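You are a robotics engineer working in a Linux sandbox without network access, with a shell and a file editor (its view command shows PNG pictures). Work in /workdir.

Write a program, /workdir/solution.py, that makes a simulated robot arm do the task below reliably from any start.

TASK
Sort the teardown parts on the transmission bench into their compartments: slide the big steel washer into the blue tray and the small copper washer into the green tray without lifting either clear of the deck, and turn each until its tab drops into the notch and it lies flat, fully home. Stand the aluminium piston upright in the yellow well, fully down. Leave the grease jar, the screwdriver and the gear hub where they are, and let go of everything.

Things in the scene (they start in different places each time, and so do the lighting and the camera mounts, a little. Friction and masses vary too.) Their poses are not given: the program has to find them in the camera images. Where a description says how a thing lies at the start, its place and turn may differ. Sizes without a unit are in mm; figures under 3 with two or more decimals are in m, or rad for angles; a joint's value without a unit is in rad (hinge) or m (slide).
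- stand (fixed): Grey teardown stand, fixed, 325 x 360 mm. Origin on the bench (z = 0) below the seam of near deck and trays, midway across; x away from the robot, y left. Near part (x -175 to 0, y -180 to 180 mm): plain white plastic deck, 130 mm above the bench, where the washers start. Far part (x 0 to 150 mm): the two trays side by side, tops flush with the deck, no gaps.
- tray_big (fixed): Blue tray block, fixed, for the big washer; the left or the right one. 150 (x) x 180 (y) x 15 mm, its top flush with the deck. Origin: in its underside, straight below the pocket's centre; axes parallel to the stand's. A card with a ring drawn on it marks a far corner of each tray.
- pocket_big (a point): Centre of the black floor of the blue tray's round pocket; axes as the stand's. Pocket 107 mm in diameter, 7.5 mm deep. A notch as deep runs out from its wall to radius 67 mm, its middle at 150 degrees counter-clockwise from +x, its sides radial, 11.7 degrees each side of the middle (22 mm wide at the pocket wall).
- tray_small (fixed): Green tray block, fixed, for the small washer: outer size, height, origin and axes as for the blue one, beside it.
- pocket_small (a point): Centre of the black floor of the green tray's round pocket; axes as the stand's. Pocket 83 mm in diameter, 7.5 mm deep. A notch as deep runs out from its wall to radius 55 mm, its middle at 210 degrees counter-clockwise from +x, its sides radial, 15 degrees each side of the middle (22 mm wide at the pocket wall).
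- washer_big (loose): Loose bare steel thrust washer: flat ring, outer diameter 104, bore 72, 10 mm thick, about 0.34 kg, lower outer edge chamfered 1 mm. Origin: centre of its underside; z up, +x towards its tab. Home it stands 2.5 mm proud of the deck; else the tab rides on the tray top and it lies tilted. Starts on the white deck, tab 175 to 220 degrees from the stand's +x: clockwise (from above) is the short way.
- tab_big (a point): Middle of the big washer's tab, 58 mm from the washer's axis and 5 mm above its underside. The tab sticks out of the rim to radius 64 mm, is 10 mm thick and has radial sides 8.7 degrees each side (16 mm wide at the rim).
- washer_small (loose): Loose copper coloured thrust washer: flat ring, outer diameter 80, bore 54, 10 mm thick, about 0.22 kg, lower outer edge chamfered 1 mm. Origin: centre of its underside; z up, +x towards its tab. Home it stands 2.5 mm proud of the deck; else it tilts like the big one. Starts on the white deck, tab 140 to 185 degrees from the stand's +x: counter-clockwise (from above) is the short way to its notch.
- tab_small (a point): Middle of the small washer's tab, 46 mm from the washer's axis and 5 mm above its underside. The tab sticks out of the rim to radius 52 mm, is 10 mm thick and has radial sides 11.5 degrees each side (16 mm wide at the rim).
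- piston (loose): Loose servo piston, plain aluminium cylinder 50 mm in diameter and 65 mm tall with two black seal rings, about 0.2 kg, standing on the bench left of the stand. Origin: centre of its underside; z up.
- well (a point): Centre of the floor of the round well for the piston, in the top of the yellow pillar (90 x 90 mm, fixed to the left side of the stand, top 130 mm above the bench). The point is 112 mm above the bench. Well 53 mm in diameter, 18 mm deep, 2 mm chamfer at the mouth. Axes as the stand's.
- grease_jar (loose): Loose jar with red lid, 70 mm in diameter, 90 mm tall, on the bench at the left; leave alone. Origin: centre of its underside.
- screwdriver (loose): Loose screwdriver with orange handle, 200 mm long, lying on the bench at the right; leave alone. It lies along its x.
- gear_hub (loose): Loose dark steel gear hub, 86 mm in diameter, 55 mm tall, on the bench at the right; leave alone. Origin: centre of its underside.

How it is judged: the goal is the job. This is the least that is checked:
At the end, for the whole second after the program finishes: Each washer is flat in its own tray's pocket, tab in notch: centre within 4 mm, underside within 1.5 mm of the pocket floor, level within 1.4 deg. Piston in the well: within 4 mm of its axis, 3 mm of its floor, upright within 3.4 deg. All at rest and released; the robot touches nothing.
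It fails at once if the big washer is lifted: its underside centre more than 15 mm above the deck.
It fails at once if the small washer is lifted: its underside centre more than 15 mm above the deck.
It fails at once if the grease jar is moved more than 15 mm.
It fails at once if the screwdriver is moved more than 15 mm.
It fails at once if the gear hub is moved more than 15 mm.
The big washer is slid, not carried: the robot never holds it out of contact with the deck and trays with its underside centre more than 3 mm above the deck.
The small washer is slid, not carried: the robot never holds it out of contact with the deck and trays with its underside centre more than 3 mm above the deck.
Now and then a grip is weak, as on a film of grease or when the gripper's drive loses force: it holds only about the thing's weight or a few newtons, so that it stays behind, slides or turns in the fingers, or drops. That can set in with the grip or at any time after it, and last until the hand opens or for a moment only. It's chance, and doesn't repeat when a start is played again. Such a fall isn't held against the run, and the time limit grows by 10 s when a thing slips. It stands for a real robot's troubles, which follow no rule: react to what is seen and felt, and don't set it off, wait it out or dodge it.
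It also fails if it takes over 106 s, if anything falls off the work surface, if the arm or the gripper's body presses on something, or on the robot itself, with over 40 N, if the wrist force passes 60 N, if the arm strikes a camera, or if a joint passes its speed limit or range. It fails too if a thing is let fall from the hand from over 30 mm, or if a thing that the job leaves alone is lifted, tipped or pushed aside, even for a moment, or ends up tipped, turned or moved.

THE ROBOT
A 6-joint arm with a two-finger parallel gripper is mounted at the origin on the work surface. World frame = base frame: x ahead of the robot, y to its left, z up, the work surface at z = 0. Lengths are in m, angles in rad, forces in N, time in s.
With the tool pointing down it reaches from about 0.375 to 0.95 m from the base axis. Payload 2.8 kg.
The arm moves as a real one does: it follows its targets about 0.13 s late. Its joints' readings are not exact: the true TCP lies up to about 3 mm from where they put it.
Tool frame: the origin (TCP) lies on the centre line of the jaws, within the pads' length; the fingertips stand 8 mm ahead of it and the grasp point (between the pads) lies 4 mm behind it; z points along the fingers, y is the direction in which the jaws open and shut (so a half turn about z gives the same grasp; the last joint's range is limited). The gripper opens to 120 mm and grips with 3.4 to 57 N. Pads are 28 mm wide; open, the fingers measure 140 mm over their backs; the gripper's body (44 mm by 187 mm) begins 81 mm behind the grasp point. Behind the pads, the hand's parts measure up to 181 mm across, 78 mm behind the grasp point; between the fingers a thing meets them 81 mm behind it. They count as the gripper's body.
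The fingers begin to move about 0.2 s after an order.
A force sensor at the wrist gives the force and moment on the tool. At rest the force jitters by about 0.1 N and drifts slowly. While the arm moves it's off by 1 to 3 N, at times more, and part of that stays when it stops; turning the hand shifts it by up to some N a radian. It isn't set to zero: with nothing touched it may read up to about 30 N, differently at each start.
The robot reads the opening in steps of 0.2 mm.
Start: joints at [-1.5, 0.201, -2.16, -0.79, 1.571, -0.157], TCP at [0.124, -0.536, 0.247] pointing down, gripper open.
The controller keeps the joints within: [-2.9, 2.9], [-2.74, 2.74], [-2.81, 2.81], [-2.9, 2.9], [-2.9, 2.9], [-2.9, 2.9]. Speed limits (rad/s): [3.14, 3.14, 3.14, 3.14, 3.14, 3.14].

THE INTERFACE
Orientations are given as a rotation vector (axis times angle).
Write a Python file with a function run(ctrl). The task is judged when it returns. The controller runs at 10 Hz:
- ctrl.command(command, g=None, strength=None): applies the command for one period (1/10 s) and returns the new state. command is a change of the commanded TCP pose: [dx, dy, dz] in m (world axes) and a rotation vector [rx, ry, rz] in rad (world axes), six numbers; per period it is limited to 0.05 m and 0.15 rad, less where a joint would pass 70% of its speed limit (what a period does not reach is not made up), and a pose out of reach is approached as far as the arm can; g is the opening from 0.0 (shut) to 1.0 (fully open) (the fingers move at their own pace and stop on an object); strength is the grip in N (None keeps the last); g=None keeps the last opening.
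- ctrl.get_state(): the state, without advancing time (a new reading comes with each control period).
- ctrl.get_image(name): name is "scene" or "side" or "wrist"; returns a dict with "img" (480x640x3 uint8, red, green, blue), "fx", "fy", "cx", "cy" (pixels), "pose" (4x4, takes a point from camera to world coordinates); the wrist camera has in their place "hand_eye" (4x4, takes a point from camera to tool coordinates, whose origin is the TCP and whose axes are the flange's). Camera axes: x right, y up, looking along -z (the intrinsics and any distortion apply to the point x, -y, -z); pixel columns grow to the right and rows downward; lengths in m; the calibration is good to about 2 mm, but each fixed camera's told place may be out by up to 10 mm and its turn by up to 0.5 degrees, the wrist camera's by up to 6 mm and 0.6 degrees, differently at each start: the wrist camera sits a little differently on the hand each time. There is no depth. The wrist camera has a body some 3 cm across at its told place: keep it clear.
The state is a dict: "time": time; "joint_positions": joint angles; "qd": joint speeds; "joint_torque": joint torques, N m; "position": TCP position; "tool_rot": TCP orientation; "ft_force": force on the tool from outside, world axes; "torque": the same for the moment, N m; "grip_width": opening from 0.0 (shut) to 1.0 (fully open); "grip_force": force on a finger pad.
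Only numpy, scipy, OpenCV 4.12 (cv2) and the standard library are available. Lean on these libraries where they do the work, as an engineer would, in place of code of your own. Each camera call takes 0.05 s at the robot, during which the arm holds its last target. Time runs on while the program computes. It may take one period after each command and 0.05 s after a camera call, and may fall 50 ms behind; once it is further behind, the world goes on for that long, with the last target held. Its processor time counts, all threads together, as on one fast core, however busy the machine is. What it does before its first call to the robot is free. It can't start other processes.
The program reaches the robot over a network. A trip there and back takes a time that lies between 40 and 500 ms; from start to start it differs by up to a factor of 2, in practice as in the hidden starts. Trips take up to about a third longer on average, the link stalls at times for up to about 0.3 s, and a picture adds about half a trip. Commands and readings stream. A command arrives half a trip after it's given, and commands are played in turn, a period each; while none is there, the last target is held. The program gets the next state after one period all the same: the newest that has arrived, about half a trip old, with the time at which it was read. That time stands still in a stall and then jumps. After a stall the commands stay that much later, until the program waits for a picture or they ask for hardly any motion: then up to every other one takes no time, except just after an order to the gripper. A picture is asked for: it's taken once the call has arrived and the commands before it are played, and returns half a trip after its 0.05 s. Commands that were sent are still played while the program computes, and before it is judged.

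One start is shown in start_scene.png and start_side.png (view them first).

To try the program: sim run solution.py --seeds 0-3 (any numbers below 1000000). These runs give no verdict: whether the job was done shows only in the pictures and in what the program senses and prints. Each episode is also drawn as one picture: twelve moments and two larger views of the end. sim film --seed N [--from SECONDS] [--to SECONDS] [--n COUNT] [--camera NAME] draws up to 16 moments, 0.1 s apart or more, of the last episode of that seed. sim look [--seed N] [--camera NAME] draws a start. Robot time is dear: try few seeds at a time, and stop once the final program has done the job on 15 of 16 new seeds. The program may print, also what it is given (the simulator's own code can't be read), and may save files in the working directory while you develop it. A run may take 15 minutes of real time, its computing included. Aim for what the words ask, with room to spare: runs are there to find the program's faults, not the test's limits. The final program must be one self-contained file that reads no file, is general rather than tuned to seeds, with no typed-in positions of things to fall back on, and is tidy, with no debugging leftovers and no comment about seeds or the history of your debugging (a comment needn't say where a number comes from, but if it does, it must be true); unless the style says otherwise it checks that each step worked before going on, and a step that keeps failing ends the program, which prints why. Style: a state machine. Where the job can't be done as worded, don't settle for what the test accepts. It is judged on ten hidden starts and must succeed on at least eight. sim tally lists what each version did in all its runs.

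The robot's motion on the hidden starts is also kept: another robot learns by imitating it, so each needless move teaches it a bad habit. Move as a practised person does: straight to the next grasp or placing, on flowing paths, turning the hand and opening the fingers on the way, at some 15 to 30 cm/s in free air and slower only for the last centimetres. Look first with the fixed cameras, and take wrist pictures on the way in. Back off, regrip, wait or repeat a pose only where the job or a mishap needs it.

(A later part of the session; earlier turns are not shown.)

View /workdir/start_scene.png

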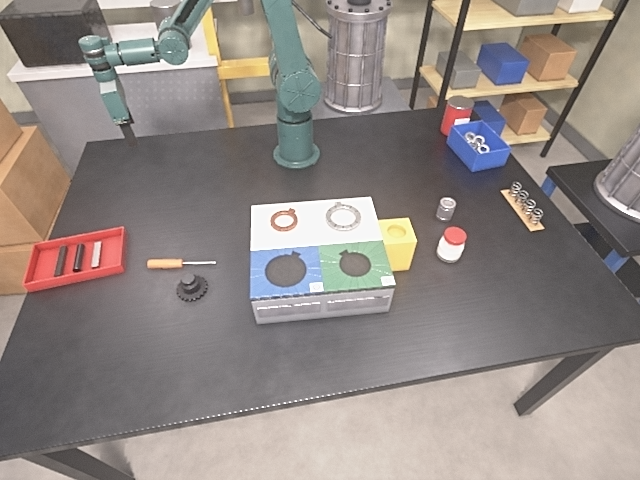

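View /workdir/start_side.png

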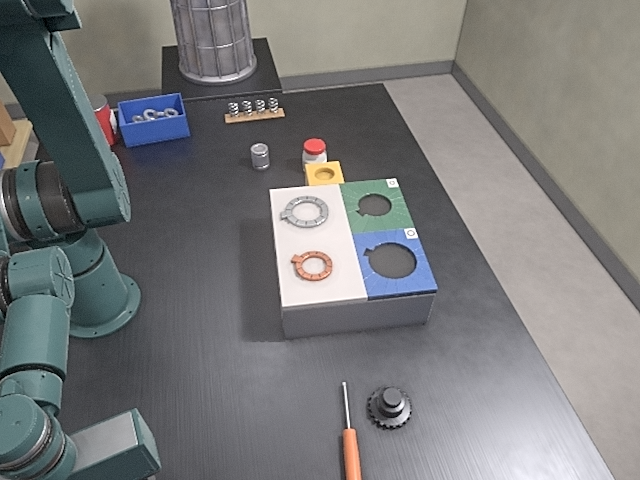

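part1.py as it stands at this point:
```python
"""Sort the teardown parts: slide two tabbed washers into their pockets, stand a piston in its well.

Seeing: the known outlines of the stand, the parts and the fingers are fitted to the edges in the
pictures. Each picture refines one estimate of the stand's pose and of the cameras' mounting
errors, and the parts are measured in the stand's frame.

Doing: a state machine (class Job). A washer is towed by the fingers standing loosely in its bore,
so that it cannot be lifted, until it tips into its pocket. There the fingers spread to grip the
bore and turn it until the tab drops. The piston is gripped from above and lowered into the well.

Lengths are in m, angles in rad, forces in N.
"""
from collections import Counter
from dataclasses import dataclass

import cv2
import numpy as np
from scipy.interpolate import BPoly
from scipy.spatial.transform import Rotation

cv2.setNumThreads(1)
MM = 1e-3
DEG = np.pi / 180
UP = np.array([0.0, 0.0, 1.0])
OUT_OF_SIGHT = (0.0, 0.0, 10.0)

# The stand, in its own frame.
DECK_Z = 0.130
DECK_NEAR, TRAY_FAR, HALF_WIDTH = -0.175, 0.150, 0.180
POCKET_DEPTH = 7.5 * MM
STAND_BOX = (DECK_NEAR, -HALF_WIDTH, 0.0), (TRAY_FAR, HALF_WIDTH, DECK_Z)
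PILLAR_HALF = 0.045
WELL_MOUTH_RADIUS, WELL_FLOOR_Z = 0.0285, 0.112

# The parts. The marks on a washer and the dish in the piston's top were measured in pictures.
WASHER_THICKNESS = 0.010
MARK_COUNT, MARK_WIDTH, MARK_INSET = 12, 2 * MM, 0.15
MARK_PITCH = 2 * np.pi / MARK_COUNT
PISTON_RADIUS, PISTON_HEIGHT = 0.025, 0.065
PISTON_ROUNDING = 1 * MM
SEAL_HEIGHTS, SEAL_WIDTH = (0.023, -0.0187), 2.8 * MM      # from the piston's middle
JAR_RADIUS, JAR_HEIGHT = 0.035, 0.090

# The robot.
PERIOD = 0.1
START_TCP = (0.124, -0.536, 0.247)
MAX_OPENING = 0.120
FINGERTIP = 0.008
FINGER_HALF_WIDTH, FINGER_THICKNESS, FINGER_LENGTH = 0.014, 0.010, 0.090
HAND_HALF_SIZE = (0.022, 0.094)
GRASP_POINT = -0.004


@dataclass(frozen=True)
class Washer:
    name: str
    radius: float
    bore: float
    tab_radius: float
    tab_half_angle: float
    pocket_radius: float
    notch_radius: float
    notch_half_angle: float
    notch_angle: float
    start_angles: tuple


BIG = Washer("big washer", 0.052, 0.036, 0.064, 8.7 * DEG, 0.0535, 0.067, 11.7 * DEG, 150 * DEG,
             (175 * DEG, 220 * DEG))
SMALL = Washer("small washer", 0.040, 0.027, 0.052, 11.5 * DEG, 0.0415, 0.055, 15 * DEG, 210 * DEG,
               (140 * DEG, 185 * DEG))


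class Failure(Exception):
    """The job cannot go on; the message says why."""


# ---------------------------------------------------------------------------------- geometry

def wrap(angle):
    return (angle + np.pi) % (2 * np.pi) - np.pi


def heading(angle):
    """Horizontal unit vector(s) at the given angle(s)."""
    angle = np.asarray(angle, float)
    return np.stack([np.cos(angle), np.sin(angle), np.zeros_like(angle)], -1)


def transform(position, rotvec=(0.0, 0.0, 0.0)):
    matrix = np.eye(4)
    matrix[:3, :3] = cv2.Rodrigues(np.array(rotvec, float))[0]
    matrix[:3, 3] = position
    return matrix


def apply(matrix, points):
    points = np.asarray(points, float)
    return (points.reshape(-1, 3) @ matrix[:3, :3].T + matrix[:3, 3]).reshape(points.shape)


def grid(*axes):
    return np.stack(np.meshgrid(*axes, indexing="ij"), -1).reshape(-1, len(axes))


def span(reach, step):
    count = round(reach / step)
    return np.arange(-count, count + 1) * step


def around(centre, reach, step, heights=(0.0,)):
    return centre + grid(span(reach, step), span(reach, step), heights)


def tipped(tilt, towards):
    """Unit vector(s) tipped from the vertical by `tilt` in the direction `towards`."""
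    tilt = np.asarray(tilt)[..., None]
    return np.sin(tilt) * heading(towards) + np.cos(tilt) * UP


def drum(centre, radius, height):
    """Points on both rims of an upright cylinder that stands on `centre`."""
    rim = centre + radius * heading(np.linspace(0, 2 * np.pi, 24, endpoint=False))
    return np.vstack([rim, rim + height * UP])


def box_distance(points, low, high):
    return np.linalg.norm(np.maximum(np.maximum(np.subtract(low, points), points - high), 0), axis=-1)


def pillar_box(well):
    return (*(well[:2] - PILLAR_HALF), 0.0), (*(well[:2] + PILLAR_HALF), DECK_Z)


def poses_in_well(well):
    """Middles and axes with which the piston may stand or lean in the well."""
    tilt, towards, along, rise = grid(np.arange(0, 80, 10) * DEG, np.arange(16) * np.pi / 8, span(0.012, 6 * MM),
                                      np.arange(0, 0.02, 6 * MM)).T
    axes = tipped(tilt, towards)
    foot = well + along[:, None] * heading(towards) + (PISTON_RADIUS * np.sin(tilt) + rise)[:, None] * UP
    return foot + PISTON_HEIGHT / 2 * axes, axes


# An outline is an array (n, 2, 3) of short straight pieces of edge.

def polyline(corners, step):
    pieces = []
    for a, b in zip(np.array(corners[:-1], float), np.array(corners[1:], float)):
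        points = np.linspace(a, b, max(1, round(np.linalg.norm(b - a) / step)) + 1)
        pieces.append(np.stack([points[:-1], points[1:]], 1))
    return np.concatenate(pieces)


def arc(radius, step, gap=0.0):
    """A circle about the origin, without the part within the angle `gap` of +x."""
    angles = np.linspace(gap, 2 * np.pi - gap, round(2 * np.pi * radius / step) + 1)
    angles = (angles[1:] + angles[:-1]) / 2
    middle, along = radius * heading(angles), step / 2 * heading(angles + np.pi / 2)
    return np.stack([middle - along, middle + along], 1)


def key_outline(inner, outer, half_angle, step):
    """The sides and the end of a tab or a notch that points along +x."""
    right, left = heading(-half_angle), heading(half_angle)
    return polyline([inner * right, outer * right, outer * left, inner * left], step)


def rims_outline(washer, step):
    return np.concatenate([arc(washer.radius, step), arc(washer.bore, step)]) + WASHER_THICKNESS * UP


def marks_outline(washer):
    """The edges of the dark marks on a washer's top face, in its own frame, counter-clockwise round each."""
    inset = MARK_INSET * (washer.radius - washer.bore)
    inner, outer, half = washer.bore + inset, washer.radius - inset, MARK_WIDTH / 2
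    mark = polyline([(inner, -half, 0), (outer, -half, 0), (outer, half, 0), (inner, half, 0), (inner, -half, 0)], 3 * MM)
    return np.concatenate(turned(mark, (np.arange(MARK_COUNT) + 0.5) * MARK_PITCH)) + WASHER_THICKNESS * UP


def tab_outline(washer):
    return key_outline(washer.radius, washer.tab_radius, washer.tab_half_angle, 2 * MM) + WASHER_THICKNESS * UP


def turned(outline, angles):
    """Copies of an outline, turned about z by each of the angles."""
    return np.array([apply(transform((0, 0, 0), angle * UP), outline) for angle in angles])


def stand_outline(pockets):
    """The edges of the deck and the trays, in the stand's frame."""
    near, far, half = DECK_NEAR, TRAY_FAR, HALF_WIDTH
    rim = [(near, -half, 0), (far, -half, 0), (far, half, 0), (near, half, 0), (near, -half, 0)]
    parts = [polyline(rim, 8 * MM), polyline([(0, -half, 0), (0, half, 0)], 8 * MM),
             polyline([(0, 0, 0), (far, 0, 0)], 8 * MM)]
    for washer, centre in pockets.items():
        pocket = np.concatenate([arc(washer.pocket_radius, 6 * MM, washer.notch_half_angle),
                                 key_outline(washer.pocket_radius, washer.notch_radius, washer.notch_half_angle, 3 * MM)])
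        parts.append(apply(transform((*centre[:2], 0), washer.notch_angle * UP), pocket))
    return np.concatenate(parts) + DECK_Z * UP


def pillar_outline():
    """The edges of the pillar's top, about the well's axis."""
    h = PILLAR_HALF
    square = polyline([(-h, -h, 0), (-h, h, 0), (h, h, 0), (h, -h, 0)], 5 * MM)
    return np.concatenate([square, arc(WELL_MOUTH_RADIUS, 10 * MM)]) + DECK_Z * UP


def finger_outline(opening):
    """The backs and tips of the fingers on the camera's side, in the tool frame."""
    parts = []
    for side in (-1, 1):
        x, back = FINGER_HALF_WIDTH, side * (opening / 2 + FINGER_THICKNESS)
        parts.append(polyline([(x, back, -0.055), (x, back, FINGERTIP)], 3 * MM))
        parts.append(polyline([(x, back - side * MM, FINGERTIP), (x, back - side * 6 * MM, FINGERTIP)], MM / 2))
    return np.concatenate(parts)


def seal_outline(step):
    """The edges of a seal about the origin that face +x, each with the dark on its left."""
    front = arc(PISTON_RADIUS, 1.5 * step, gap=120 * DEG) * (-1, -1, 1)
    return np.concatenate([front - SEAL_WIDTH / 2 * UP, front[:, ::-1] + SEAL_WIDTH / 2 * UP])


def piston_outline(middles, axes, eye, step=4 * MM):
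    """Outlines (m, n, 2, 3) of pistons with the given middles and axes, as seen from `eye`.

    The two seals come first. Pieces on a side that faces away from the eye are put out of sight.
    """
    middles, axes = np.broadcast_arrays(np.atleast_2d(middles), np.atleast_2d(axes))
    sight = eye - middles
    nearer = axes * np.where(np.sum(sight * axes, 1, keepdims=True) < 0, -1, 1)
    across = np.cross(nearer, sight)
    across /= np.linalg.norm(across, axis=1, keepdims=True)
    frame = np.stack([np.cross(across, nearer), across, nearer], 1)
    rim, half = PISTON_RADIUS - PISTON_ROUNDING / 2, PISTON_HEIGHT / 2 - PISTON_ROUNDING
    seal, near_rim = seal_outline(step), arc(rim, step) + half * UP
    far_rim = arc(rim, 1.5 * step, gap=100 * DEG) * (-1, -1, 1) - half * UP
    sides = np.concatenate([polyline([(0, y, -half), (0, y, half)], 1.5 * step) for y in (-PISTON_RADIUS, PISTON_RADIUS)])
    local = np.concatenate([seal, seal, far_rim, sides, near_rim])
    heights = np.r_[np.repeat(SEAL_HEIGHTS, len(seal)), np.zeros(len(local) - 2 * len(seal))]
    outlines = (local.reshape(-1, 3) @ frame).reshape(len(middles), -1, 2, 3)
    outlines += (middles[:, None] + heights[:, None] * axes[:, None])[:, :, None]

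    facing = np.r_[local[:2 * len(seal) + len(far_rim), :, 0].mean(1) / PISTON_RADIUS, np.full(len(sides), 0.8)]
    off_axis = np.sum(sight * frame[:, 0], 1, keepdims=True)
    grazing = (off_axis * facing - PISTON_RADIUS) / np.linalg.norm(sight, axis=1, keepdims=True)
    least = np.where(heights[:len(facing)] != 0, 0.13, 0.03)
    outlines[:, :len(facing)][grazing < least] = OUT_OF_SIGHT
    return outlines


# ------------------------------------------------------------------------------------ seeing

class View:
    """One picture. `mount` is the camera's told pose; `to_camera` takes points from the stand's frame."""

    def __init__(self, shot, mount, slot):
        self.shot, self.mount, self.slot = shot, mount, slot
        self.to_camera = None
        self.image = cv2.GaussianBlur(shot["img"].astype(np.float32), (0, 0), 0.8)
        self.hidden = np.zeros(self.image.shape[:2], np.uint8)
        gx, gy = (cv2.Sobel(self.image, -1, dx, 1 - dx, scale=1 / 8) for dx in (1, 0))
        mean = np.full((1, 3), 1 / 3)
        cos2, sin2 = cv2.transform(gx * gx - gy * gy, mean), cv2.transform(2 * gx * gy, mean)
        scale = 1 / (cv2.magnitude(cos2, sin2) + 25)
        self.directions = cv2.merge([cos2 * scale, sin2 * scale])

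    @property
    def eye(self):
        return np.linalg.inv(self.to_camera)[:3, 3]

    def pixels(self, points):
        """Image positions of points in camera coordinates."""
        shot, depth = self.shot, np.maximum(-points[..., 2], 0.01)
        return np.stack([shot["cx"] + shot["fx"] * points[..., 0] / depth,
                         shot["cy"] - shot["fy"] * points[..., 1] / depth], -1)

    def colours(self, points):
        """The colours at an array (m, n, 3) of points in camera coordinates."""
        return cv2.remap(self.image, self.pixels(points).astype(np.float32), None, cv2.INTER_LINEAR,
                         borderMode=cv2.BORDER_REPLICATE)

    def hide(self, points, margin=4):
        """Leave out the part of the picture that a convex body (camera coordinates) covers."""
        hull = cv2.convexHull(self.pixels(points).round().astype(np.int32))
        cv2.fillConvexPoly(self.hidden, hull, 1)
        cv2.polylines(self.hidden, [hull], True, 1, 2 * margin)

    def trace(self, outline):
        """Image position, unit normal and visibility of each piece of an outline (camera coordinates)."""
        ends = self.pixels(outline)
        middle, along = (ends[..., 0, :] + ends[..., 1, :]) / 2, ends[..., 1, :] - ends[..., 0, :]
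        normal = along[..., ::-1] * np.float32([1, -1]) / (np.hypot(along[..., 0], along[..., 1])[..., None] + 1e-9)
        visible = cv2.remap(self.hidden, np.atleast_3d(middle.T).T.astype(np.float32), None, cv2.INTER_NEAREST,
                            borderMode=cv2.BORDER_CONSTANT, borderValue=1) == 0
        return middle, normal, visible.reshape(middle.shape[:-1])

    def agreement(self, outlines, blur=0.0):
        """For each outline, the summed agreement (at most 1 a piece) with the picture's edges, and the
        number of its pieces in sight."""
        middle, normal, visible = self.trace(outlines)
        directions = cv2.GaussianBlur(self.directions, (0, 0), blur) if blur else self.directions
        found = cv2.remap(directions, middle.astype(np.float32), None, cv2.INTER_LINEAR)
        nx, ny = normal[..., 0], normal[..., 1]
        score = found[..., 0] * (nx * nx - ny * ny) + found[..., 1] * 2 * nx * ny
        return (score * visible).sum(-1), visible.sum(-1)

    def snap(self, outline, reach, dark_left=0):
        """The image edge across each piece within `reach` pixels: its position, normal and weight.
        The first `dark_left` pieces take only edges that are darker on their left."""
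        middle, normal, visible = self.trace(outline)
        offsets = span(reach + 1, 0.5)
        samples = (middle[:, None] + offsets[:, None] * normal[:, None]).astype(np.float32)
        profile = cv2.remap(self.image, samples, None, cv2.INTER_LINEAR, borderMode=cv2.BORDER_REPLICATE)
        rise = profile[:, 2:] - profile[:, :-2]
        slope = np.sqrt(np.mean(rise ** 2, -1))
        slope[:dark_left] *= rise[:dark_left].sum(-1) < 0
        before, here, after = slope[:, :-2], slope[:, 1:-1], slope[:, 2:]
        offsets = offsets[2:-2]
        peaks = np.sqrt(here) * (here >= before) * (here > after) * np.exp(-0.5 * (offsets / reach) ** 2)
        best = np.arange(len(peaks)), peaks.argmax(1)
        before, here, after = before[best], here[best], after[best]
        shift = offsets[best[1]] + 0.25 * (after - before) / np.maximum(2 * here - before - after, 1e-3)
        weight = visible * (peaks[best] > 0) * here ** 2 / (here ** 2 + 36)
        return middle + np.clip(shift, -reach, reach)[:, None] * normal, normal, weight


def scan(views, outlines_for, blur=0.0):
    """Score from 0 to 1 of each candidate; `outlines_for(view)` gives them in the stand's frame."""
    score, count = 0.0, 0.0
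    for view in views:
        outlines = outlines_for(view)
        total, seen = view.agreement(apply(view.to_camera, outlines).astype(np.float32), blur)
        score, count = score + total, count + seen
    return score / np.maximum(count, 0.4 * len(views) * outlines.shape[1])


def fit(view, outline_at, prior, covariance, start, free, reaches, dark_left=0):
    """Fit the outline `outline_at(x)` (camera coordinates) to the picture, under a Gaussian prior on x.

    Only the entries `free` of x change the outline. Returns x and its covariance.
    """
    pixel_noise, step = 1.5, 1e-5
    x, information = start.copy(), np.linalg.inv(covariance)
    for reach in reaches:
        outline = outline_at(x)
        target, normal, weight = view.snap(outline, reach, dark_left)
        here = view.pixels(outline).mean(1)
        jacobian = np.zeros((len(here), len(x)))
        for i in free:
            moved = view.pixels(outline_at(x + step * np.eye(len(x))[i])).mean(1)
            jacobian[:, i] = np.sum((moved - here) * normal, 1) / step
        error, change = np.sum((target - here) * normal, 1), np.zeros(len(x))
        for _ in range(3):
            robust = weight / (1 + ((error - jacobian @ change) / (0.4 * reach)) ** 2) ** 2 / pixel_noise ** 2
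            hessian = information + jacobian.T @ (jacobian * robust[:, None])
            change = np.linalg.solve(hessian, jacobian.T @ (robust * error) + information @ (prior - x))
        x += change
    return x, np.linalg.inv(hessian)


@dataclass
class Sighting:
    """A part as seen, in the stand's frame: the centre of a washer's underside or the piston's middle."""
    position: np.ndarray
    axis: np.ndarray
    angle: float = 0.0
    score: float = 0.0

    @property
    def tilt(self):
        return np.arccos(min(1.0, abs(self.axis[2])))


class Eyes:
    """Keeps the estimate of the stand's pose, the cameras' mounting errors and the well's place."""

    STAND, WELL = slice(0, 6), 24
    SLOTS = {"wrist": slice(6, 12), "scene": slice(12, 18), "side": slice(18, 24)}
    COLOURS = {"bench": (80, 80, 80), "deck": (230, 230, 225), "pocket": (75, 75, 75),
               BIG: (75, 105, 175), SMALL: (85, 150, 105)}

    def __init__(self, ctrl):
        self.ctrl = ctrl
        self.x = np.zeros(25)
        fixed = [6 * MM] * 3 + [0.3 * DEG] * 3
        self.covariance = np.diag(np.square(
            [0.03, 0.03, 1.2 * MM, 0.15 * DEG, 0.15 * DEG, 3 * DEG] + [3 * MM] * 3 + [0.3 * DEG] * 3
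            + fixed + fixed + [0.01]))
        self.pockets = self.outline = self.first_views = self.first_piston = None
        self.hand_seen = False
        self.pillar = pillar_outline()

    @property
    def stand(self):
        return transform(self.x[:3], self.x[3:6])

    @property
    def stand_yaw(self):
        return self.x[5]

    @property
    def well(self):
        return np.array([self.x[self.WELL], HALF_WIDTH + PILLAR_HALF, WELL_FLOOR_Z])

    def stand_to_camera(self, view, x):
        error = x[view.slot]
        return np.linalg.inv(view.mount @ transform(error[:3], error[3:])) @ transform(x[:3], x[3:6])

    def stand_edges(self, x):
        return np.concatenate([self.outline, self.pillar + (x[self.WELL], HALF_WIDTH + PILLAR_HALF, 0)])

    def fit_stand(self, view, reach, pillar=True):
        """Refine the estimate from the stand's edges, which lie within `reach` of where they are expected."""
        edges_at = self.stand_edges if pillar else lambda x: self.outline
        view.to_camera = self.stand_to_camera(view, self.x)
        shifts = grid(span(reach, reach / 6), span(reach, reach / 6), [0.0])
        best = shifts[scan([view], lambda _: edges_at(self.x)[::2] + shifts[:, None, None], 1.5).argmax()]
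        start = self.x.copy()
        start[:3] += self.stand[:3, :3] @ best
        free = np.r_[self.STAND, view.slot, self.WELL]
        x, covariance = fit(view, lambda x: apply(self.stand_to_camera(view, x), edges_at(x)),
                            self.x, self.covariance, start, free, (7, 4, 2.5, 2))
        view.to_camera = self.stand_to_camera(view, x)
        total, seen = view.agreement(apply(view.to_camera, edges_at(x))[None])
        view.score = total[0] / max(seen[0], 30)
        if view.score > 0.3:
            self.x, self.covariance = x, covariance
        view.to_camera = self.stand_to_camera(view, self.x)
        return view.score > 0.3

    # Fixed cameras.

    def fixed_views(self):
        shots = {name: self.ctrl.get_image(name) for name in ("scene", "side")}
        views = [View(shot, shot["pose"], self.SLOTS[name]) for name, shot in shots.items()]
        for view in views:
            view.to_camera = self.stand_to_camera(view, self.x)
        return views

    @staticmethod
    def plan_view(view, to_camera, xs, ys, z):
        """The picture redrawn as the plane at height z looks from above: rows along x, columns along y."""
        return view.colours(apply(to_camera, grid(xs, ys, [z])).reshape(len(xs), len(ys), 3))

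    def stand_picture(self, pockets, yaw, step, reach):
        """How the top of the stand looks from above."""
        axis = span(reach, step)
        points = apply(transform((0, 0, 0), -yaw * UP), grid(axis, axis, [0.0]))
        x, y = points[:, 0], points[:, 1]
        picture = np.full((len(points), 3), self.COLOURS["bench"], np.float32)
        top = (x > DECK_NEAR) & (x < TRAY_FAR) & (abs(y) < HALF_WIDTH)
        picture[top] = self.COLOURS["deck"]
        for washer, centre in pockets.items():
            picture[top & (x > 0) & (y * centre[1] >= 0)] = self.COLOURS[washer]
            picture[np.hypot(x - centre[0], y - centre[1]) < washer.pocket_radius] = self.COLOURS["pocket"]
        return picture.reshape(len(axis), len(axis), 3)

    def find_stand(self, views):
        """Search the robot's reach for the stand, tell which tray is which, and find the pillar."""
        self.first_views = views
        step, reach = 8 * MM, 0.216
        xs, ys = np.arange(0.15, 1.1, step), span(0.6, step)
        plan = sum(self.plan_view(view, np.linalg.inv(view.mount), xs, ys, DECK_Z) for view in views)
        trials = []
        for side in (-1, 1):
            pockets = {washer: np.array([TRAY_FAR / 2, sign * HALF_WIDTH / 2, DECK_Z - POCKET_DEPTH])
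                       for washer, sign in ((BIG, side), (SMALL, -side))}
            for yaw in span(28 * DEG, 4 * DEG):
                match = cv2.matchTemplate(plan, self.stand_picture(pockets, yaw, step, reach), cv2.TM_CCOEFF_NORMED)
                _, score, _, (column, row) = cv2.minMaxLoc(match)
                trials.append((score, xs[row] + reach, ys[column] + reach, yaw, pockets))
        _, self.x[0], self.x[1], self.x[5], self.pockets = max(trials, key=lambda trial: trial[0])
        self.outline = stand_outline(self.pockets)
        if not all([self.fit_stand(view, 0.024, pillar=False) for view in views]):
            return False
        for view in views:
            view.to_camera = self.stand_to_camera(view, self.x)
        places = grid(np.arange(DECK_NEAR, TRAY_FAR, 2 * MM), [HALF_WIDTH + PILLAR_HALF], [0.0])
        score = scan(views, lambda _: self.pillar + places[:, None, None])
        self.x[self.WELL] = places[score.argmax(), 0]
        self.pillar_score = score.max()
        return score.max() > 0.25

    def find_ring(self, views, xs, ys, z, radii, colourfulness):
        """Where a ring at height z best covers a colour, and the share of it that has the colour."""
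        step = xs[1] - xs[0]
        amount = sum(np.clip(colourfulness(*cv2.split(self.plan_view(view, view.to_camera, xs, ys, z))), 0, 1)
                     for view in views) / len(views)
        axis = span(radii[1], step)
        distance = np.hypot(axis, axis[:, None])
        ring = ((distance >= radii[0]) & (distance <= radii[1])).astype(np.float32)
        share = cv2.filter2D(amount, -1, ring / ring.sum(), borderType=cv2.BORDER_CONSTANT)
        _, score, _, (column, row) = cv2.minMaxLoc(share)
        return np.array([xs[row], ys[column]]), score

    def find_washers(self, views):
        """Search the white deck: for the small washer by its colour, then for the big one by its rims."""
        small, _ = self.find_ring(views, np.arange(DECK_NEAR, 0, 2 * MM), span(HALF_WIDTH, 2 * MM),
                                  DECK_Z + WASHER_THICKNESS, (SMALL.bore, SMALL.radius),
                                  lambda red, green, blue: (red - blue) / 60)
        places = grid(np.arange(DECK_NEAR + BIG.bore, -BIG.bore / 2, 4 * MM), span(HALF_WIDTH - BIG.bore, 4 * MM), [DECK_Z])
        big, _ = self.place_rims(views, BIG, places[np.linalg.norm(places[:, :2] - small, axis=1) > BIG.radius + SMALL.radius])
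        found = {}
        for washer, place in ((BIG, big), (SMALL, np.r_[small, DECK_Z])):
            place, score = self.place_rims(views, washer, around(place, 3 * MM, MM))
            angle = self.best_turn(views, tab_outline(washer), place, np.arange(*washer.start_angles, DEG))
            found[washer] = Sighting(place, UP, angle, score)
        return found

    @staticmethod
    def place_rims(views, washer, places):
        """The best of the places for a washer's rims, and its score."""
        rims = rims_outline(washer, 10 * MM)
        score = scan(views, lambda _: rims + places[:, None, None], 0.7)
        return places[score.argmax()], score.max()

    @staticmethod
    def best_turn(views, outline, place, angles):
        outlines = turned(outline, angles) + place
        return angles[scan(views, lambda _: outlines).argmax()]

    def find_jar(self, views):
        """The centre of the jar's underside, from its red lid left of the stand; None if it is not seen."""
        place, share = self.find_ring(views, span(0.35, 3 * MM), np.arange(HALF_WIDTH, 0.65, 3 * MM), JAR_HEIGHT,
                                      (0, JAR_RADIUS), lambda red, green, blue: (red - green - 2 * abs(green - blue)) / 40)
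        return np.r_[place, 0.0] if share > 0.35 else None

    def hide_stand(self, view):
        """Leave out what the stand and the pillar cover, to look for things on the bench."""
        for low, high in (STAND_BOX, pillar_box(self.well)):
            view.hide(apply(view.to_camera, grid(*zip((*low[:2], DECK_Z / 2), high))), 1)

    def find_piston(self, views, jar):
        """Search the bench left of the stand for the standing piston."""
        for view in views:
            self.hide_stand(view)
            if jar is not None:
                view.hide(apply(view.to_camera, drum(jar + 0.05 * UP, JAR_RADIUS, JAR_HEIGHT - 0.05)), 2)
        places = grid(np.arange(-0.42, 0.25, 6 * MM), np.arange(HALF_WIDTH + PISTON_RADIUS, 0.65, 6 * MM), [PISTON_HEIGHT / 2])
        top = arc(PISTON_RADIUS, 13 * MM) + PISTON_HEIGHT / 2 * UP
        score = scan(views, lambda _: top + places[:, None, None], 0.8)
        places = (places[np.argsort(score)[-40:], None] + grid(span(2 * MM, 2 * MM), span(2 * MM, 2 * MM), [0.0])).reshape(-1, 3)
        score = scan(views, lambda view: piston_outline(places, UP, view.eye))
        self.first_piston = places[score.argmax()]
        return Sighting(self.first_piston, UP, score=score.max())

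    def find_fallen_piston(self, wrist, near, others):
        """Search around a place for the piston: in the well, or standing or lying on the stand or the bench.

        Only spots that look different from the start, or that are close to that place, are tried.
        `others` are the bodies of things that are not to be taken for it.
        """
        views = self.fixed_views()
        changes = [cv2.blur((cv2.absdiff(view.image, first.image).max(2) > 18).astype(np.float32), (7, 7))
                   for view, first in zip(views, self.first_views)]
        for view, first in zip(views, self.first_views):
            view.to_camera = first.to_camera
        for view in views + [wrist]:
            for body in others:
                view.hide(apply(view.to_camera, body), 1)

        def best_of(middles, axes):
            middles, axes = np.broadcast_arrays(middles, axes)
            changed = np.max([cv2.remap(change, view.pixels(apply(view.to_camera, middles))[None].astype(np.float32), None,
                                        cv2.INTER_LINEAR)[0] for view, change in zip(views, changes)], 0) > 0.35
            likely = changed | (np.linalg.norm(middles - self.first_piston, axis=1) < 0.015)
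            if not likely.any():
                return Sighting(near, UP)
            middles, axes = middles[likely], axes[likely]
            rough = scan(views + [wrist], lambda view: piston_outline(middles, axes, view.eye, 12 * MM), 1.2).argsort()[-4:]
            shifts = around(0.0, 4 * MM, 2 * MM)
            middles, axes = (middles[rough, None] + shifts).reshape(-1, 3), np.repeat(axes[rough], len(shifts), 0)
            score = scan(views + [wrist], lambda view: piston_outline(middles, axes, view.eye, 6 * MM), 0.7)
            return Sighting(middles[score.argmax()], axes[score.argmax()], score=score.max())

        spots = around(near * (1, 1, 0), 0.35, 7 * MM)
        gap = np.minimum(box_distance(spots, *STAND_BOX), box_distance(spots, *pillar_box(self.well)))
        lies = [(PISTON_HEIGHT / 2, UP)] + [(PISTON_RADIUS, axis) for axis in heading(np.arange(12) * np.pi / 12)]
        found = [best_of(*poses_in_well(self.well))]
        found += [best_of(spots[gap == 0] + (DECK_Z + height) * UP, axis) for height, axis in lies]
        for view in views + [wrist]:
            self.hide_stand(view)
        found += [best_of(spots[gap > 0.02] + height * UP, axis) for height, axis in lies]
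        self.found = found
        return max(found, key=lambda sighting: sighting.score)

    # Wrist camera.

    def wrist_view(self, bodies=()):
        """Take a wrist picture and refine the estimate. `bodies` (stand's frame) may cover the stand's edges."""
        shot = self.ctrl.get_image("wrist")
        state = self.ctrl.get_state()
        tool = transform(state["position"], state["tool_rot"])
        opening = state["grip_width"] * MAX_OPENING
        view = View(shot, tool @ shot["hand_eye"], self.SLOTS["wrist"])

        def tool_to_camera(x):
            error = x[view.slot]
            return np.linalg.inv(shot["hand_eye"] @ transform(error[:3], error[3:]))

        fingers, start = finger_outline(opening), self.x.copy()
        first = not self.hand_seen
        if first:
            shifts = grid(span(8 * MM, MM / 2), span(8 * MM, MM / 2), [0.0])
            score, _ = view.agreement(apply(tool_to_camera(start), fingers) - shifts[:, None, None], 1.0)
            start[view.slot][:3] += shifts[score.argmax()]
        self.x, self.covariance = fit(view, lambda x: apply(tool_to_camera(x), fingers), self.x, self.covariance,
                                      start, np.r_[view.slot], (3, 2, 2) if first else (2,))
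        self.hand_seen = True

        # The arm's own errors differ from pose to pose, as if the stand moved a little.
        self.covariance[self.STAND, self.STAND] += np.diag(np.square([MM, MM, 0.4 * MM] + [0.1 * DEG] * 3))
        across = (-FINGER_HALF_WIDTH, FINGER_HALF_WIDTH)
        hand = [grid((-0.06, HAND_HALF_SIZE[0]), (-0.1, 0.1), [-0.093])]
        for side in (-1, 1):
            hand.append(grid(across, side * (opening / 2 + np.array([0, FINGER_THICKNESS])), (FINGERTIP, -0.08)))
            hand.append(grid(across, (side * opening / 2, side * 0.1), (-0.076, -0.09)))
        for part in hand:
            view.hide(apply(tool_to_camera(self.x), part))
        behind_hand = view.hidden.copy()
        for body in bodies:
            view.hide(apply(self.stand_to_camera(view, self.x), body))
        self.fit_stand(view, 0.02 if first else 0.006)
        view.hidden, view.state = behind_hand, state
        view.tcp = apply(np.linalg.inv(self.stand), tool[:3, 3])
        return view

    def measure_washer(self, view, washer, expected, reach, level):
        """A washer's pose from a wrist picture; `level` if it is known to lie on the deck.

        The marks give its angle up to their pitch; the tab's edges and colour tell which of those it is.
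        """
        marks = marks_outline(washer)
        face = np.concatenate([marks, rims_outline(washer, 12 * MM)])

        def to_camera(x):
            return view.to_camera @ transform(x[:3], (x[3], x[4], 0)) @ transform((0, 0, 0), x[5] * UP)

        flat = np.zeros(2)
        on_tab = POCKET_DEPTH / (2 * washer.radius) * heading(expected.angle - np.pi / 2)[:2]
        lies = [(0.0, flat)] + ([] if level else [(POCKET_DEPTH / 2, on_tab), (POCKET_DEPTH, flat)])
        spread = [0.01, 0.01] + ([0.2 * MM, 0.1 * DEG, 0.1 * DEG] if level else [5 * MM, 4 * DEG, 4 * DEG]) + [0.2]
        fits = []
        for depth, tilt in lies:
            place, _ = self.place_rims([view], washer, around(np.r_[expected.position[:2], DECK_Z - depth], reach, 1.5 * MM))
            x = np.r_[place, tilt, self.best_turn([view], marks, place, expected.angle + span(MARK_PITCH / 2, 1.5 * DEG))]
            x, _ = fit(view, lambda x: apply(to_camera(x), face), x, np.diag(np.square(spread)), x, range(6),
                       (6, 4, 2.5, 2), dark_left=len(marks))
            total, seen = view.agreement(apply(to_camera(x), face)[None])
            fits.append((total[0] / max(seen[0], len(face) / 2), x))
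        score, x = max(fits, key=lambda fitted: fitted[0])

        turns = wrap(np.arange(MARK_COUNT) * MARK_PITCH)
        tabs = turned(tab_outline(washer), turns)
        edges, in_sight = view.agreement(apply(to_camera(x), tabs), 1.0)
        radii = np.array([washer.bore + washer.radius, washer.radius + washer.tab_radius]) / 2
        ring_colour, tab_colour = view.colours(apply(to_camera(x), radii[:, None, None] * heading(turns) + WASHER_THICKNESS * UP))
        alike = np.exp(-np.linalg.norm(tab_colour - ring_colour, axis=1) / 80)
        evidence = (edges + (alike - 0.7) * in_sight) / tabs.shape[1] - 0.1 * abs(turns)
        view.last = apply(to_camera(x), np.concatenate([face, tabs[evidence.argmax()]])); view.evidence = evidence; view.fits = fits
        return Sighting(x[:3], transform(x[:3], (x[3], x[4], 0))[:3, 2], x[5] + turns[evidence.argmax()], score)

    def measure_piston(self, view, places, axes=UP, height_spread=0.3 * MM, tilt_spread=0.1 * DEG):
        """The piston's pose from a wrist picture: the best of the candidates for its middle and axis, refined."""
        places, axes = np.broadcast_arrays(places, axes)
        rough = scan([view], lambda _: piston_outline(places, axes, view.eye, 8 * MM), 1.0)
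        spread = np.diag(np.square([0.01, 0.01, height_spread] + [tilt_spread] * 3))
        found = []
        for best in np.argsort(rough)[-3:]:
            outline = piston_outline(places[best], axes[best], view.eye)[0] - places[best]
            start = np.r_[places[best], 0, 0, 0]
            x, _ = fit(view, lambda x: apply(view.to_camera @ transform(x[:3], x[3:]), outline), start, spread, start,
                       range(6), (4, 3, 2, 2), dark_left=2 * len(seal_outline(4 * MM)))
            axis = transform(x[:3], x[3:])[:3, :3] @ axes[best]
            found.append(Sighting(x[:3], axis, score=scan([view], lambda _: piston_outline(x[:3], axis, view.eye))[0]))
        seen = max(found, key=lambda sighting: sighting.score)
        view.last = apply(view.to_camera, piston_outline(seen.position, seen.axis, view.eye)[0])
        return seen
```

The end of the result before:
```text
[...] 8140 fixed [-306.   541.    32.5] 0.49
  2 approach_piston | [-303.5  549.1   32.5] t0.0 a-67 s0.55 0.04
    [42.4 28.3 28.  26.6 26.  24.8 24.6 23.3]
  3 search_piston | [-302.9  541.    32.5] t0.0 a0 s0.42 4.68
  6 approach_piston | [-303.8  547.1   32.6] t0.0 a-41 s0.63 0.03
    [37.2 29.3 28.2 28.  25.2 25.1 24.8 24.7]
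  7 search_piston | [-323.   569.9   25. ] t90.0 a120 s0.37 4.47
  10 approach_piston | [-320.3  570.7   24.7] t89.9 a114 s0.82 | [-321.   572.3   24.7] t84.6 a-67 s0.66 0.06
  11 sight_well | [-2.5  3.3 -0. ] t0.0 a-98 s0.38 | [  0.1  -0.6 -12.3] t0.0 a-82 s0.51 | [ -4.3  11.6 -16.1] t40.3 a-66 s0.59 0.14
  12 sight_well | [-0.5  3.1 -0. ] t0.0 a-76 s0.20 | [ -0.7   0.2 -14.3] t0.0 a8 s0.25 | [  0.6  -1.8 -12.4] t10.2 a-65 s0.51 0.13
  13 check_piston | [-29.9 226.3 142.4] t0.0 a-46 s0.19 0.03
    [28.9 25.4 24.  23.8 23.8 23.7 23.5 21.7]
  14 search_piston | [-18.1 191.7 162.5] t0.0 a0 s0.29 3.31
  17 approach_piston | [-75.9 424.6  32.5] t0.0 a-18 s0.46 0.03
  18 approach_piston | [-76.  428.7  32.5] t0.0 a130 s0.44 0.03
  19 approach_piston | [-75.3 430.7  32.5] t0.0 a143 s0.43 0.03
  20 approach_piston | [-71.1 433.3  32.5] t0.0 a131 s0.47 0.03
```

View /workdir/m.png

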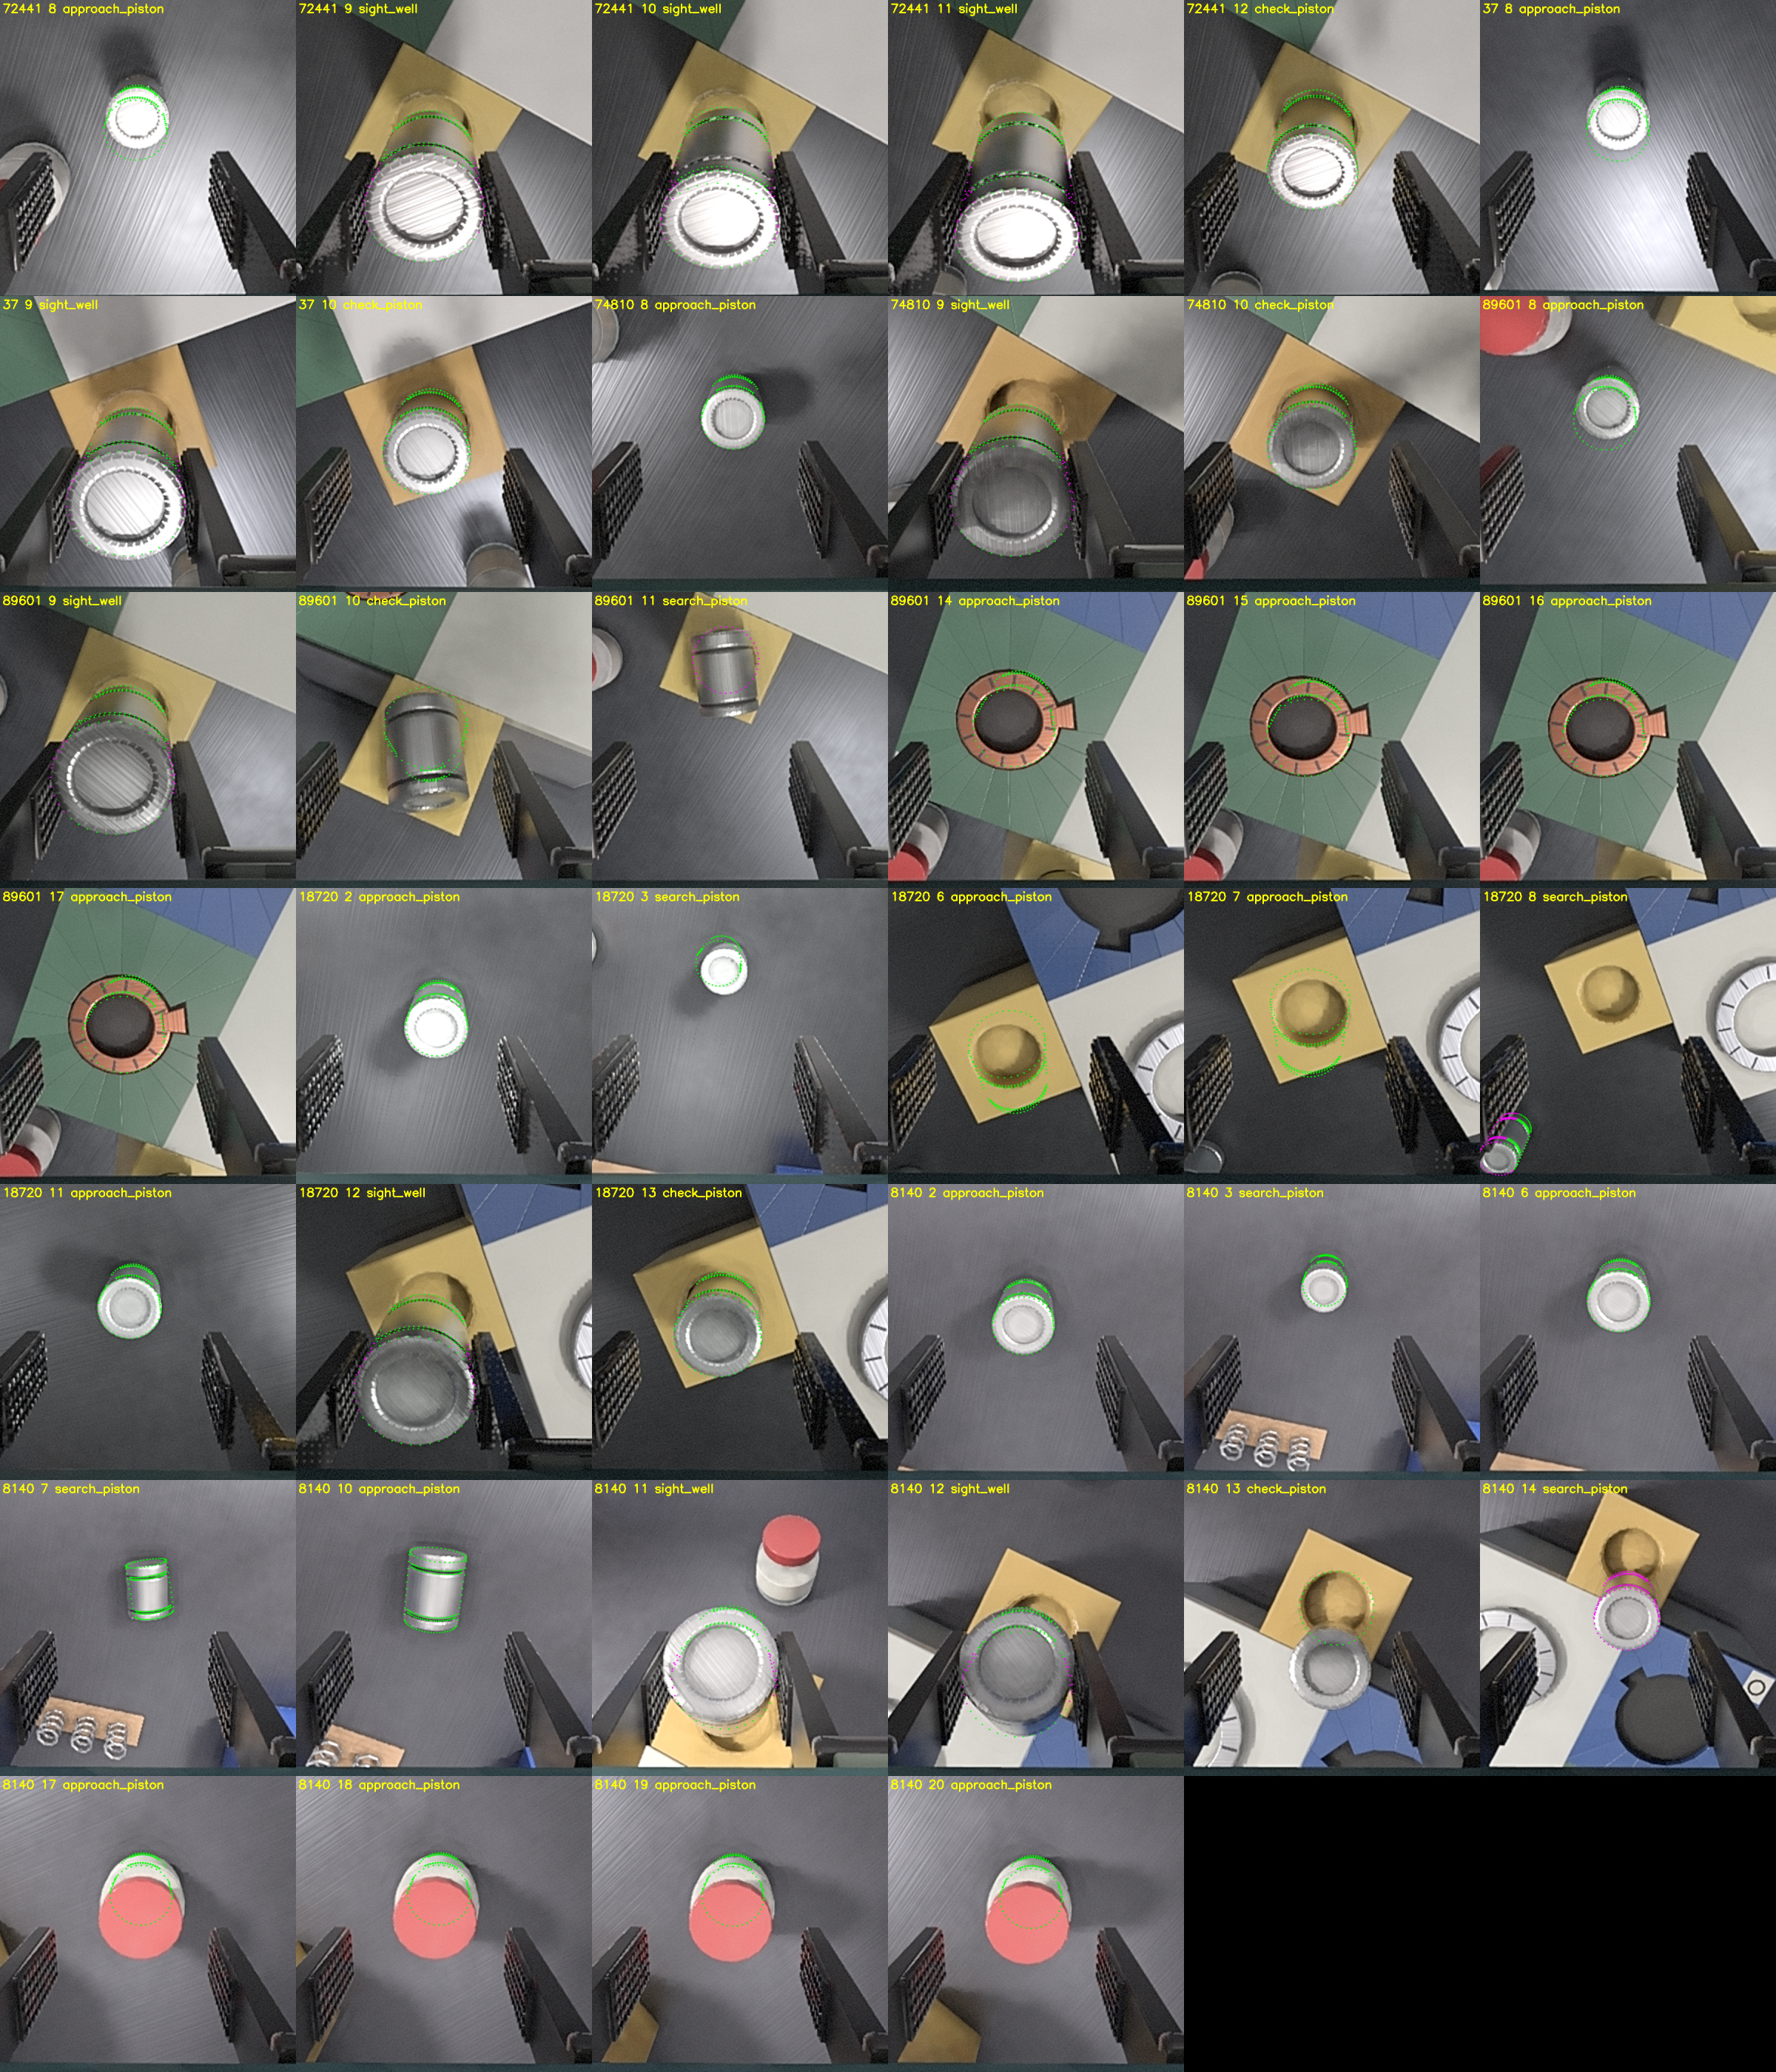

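```bash
cd /workdir; python3 - <<'E'
s=open('part1.py').read()
s=s.replace('''    The two seals come first. Pieces on a side that faces away from the eye are put out of sight.
''','''    The two seals come first. Pieces that face away from the eye are put out of sight, and so are seals
    that would look too thin to make out.
''')
s=s.replace('''    grazing = (off_axis * facing - PISTON_RADIUS) / np.linalg.norm(sight, axis=1, keepdims=True)
    least = np.where(heights[:len(facing)] != 0, 0.13, 0.03)
    outlines[:, :len(facing)][grazing < least] = OUT_OF_SIGHT
''','''    distance = np.linalg.norm(sight, axis=1, keepdims=True)
    squareness = (off_axis * facing - PISTON_RADIUS) / distance
    least = np.where(heights[:len(facing)] != 0, THINNEST_LINE * distance / SEAL_WIDTH, 0.03)
    outlines[:, :len(facing)][squareness < least] = OUT_OF_SIGHT
''')
s=s.replace("OUT_OF_SIGHT = (0.0, 0.0, 10.0)","OUT_OF_SIGHT = (0.0, 0.0, 10.0)\nTHINNEST_LINE = 0.0026       # as an angle; about a pixel")
s=s.replace(".argsort()[-4:]",".argsort()[-8:]").replace("0.35, 7 * MM)","0.32, 8 * MM)")
open('part1.py','w').write(s)
E
OMP_NUM_THREADS=1 python3 t7.py 72441 37 74810 89601 18720 8140
```

```text
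72441 fixed [-130.   437.    32.5] 0.71
  8 approach_piston | [-131.8  435.1   32.5] t0.0 a-54 s0.78 0.03
  9 sight_well | [ 0.7 -1.9 -0.1] t0.0 a91 s0.58 | [ 0.7 -1.8 -0.5] t0.0 a99 s0.58 | [ 0.6 -1.8 -0.6] t0.3 a63 s0.60 0.17
  10 sight_well | [-1.1 -1.   0. ] t0.0 a-164 s0.21 | [  1.7  -2.4 -11.7] t0.0 a159 s0.26 | [-0.5  1.3 -2.6] t13.8 a116 s0.44 0.18
  11 sight_well | [-1.7  3.5  0. ] t0.0 a66 s0.33 | [ 0.1 -0.4  9.3] t0.0 a103 s0.49 | [-0.9  1.   6.2] t1.9 a142 s0.56 0.12
  12 check_piston | [-28.8 225.9 145.6] t0.0 a63 s0.51 0.02
37 fixed [-232.   341.    32.5] 0.76
  8 approach_piston | [-232.3  339.2   32.6] t0.0 a-135 s0.74 0.04
  9 sight_well | [-0.1 -1.3  0.1] t0.0 a71 s0.51 | [-0.5 -1.9  1.8] t0.0 a54 s0.57 | [-0.1 -0.5 -2.8] t0.9 a27 s0.52 0.18
  10 check_piston | [-30.1 224.4 144.9] t0.0 a-91 s0.55 0.02
74810 fixed [-140.   411.    32.5] 0.77
  8 approach_piston | [-144.5  410.5   32.5] t0.0 a-58 s0.77 0.02
  9 sight_well | [-0.1 -0.2  0.1] t0.0 a115 s0.68 | [ 0.  -0.4  0.7] t0.0 a131 s0.68 | [ 0.  -0.4  0.5] t0.2 a159 s0.69 0.18
  10 check_piston | [-30.3 224.2 145.4] t0.0 a32 s0.59 0.03
89601 fixed [ 26.  345.   32.5] 0.43
  8 approach_piston | [ 26.1 344.5  32.5] t0.0 a36 s0.71 0.04
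  9 sight_well | [ 1.1  2.5 -0. ] t0.0 a-8 s0.29 | [  2.9  -2.7 -23.6] t0.0 a118 s0.42 | [ 4.1 -9.9  0.2] t0.4 a63 s0.61 0.14
  10 check_piston | [-31.  222.  148.4] t0.0 a132 s0.24 0.03
    [43.7 30.2 28.3 24.1 23.2 19.6 19.5 18.3]
  11 search_piston | [-33.5 229.5 155. ] t90.0 a120 s0.44 3.64
  14 approach_piston | [ 73.7  72.3 162.5] t0.0 a157 s0.50 0.04
  15 approach_piston | [ 73.8  71.9 162.5] t0.0 a-61 s0.51 0.04
  16 approach_piston | [ 75.2  72.1 162.5] t0.0 a-158 s0.51 0.04
  17 approach_piston | [ 75.3  72.  162.5] t0.0 a-88 s0.51 0.04
18720 fixed [-198.   459.    32.5] 0.88
  2 approach_piston | [-206.1  473.5   32.5] t0.0 a-56 s0.90 0.02
    [56.5 28.7 26.7 26.5 24.3 24.3 24.  24. ]
  3 search_piston | [-195.   445.    32.5] t0.0 a0 s0.56 2.67
  6 approach_piston | [-28.9 220.7 152.1] t51.3 a-20 s0.37 | [-27.2 218.8 152. ] t51.6 a161 s0.37 0.04
  7 approach_piston | [-33.4 223.1 151.9] t48.2 a-22 s0.35 | [-31.8 223.  152. ] t49.3 a157 s0.35 0.04
    [71.5 30.9 29.3 28.4 25.  24.8 24.6 23.4]
  8 search_piston | [-193.9  445.6   32.5] t0.0 a0 s0.71 2.43
  11 approach_piston | [-196.7  446.5   32.6] t0.0 a26 s0.90 0.04
  12 sight_well | [ 0.2  0.  -0.1] t0.0 a120 s0.65 | [ 0.   0.1 -0.6] t0.0 a126 s0.65 | [ 0.1 -0.2 -0.2] t0.6 a87 s0.66 0.14
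  13 check_piston | [-30.6 225.  142.4] t0.0 a-21 s0.60 0.03
8140 fixed [-304.   537.    32.5] 0.78
  2 approach_piston | [-303.4  548.2   32.5] t0.0 a-55 s0.86 0.04
    [58.4 27.2 26.1 25.6 25.5 24.4 24.1 24. ]
  3 search_piston | [-303.9  537.    32.5] t0.0 a0 s0.58 4.05
  6 approach_piston | [-303.9  547.2   32.5] t0.0 a-56 s0.87 0.04
    [44.3 37.2 23.4 23.1 21.8 21.1 21.  20.9]
  7 search_piston | [-324.   568.9   25. ] t90.0 a120 s0.44 4.07
  10 approach_piston | [-320.3  570.7   24.7] t89.9 a114 s0.82 | [-321.   572.3   24.7] t84.6 a-67 s0.66 0.07
  11 sight_well | [-2.7  3.1 -0. ] t0.0 a-77 s0.40 | [ -0.2  -0.5 -12.4] t0.0 a-83 s0.51 | [ 0.8 -2.1  7.7] t40.1 a-66 s0.57 0.15
  12 sight_well | [-0.5  3.1 -0. ] t0.0 a-76 s0.20 | [ -0.7   0.2 -14.3] t0.0 a8 s0.25 | [ -0.7  -0.8 -24.9] t14.3 a-65 s0.51 0.15
  13 check_piston | [-29.9 226.3 142.4] t0.0 a-46 s0.19 0.02
    [50.  26.2 19.2 18.8 18.5 18.2 17.9 17.9]
  14 search_piston | [-18.1 190.7 162.5] t0.0 a0 s0.50 3.01
  17 approach_piston | [-73.6 415.2  32.5] t0.0 a101 s0.35 0.04
  18 approach_piston | [-77.3 417.9  32.5] t0.0 a49 s0.35 0.04
  19 approach_piston | [-65.5 426.8  32.5] t0.0 a-39 s0.37 0.04
  20 approach_piston | [-62.7 427.2  32.5] t0.0 a-83 s0.36 0.04
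```

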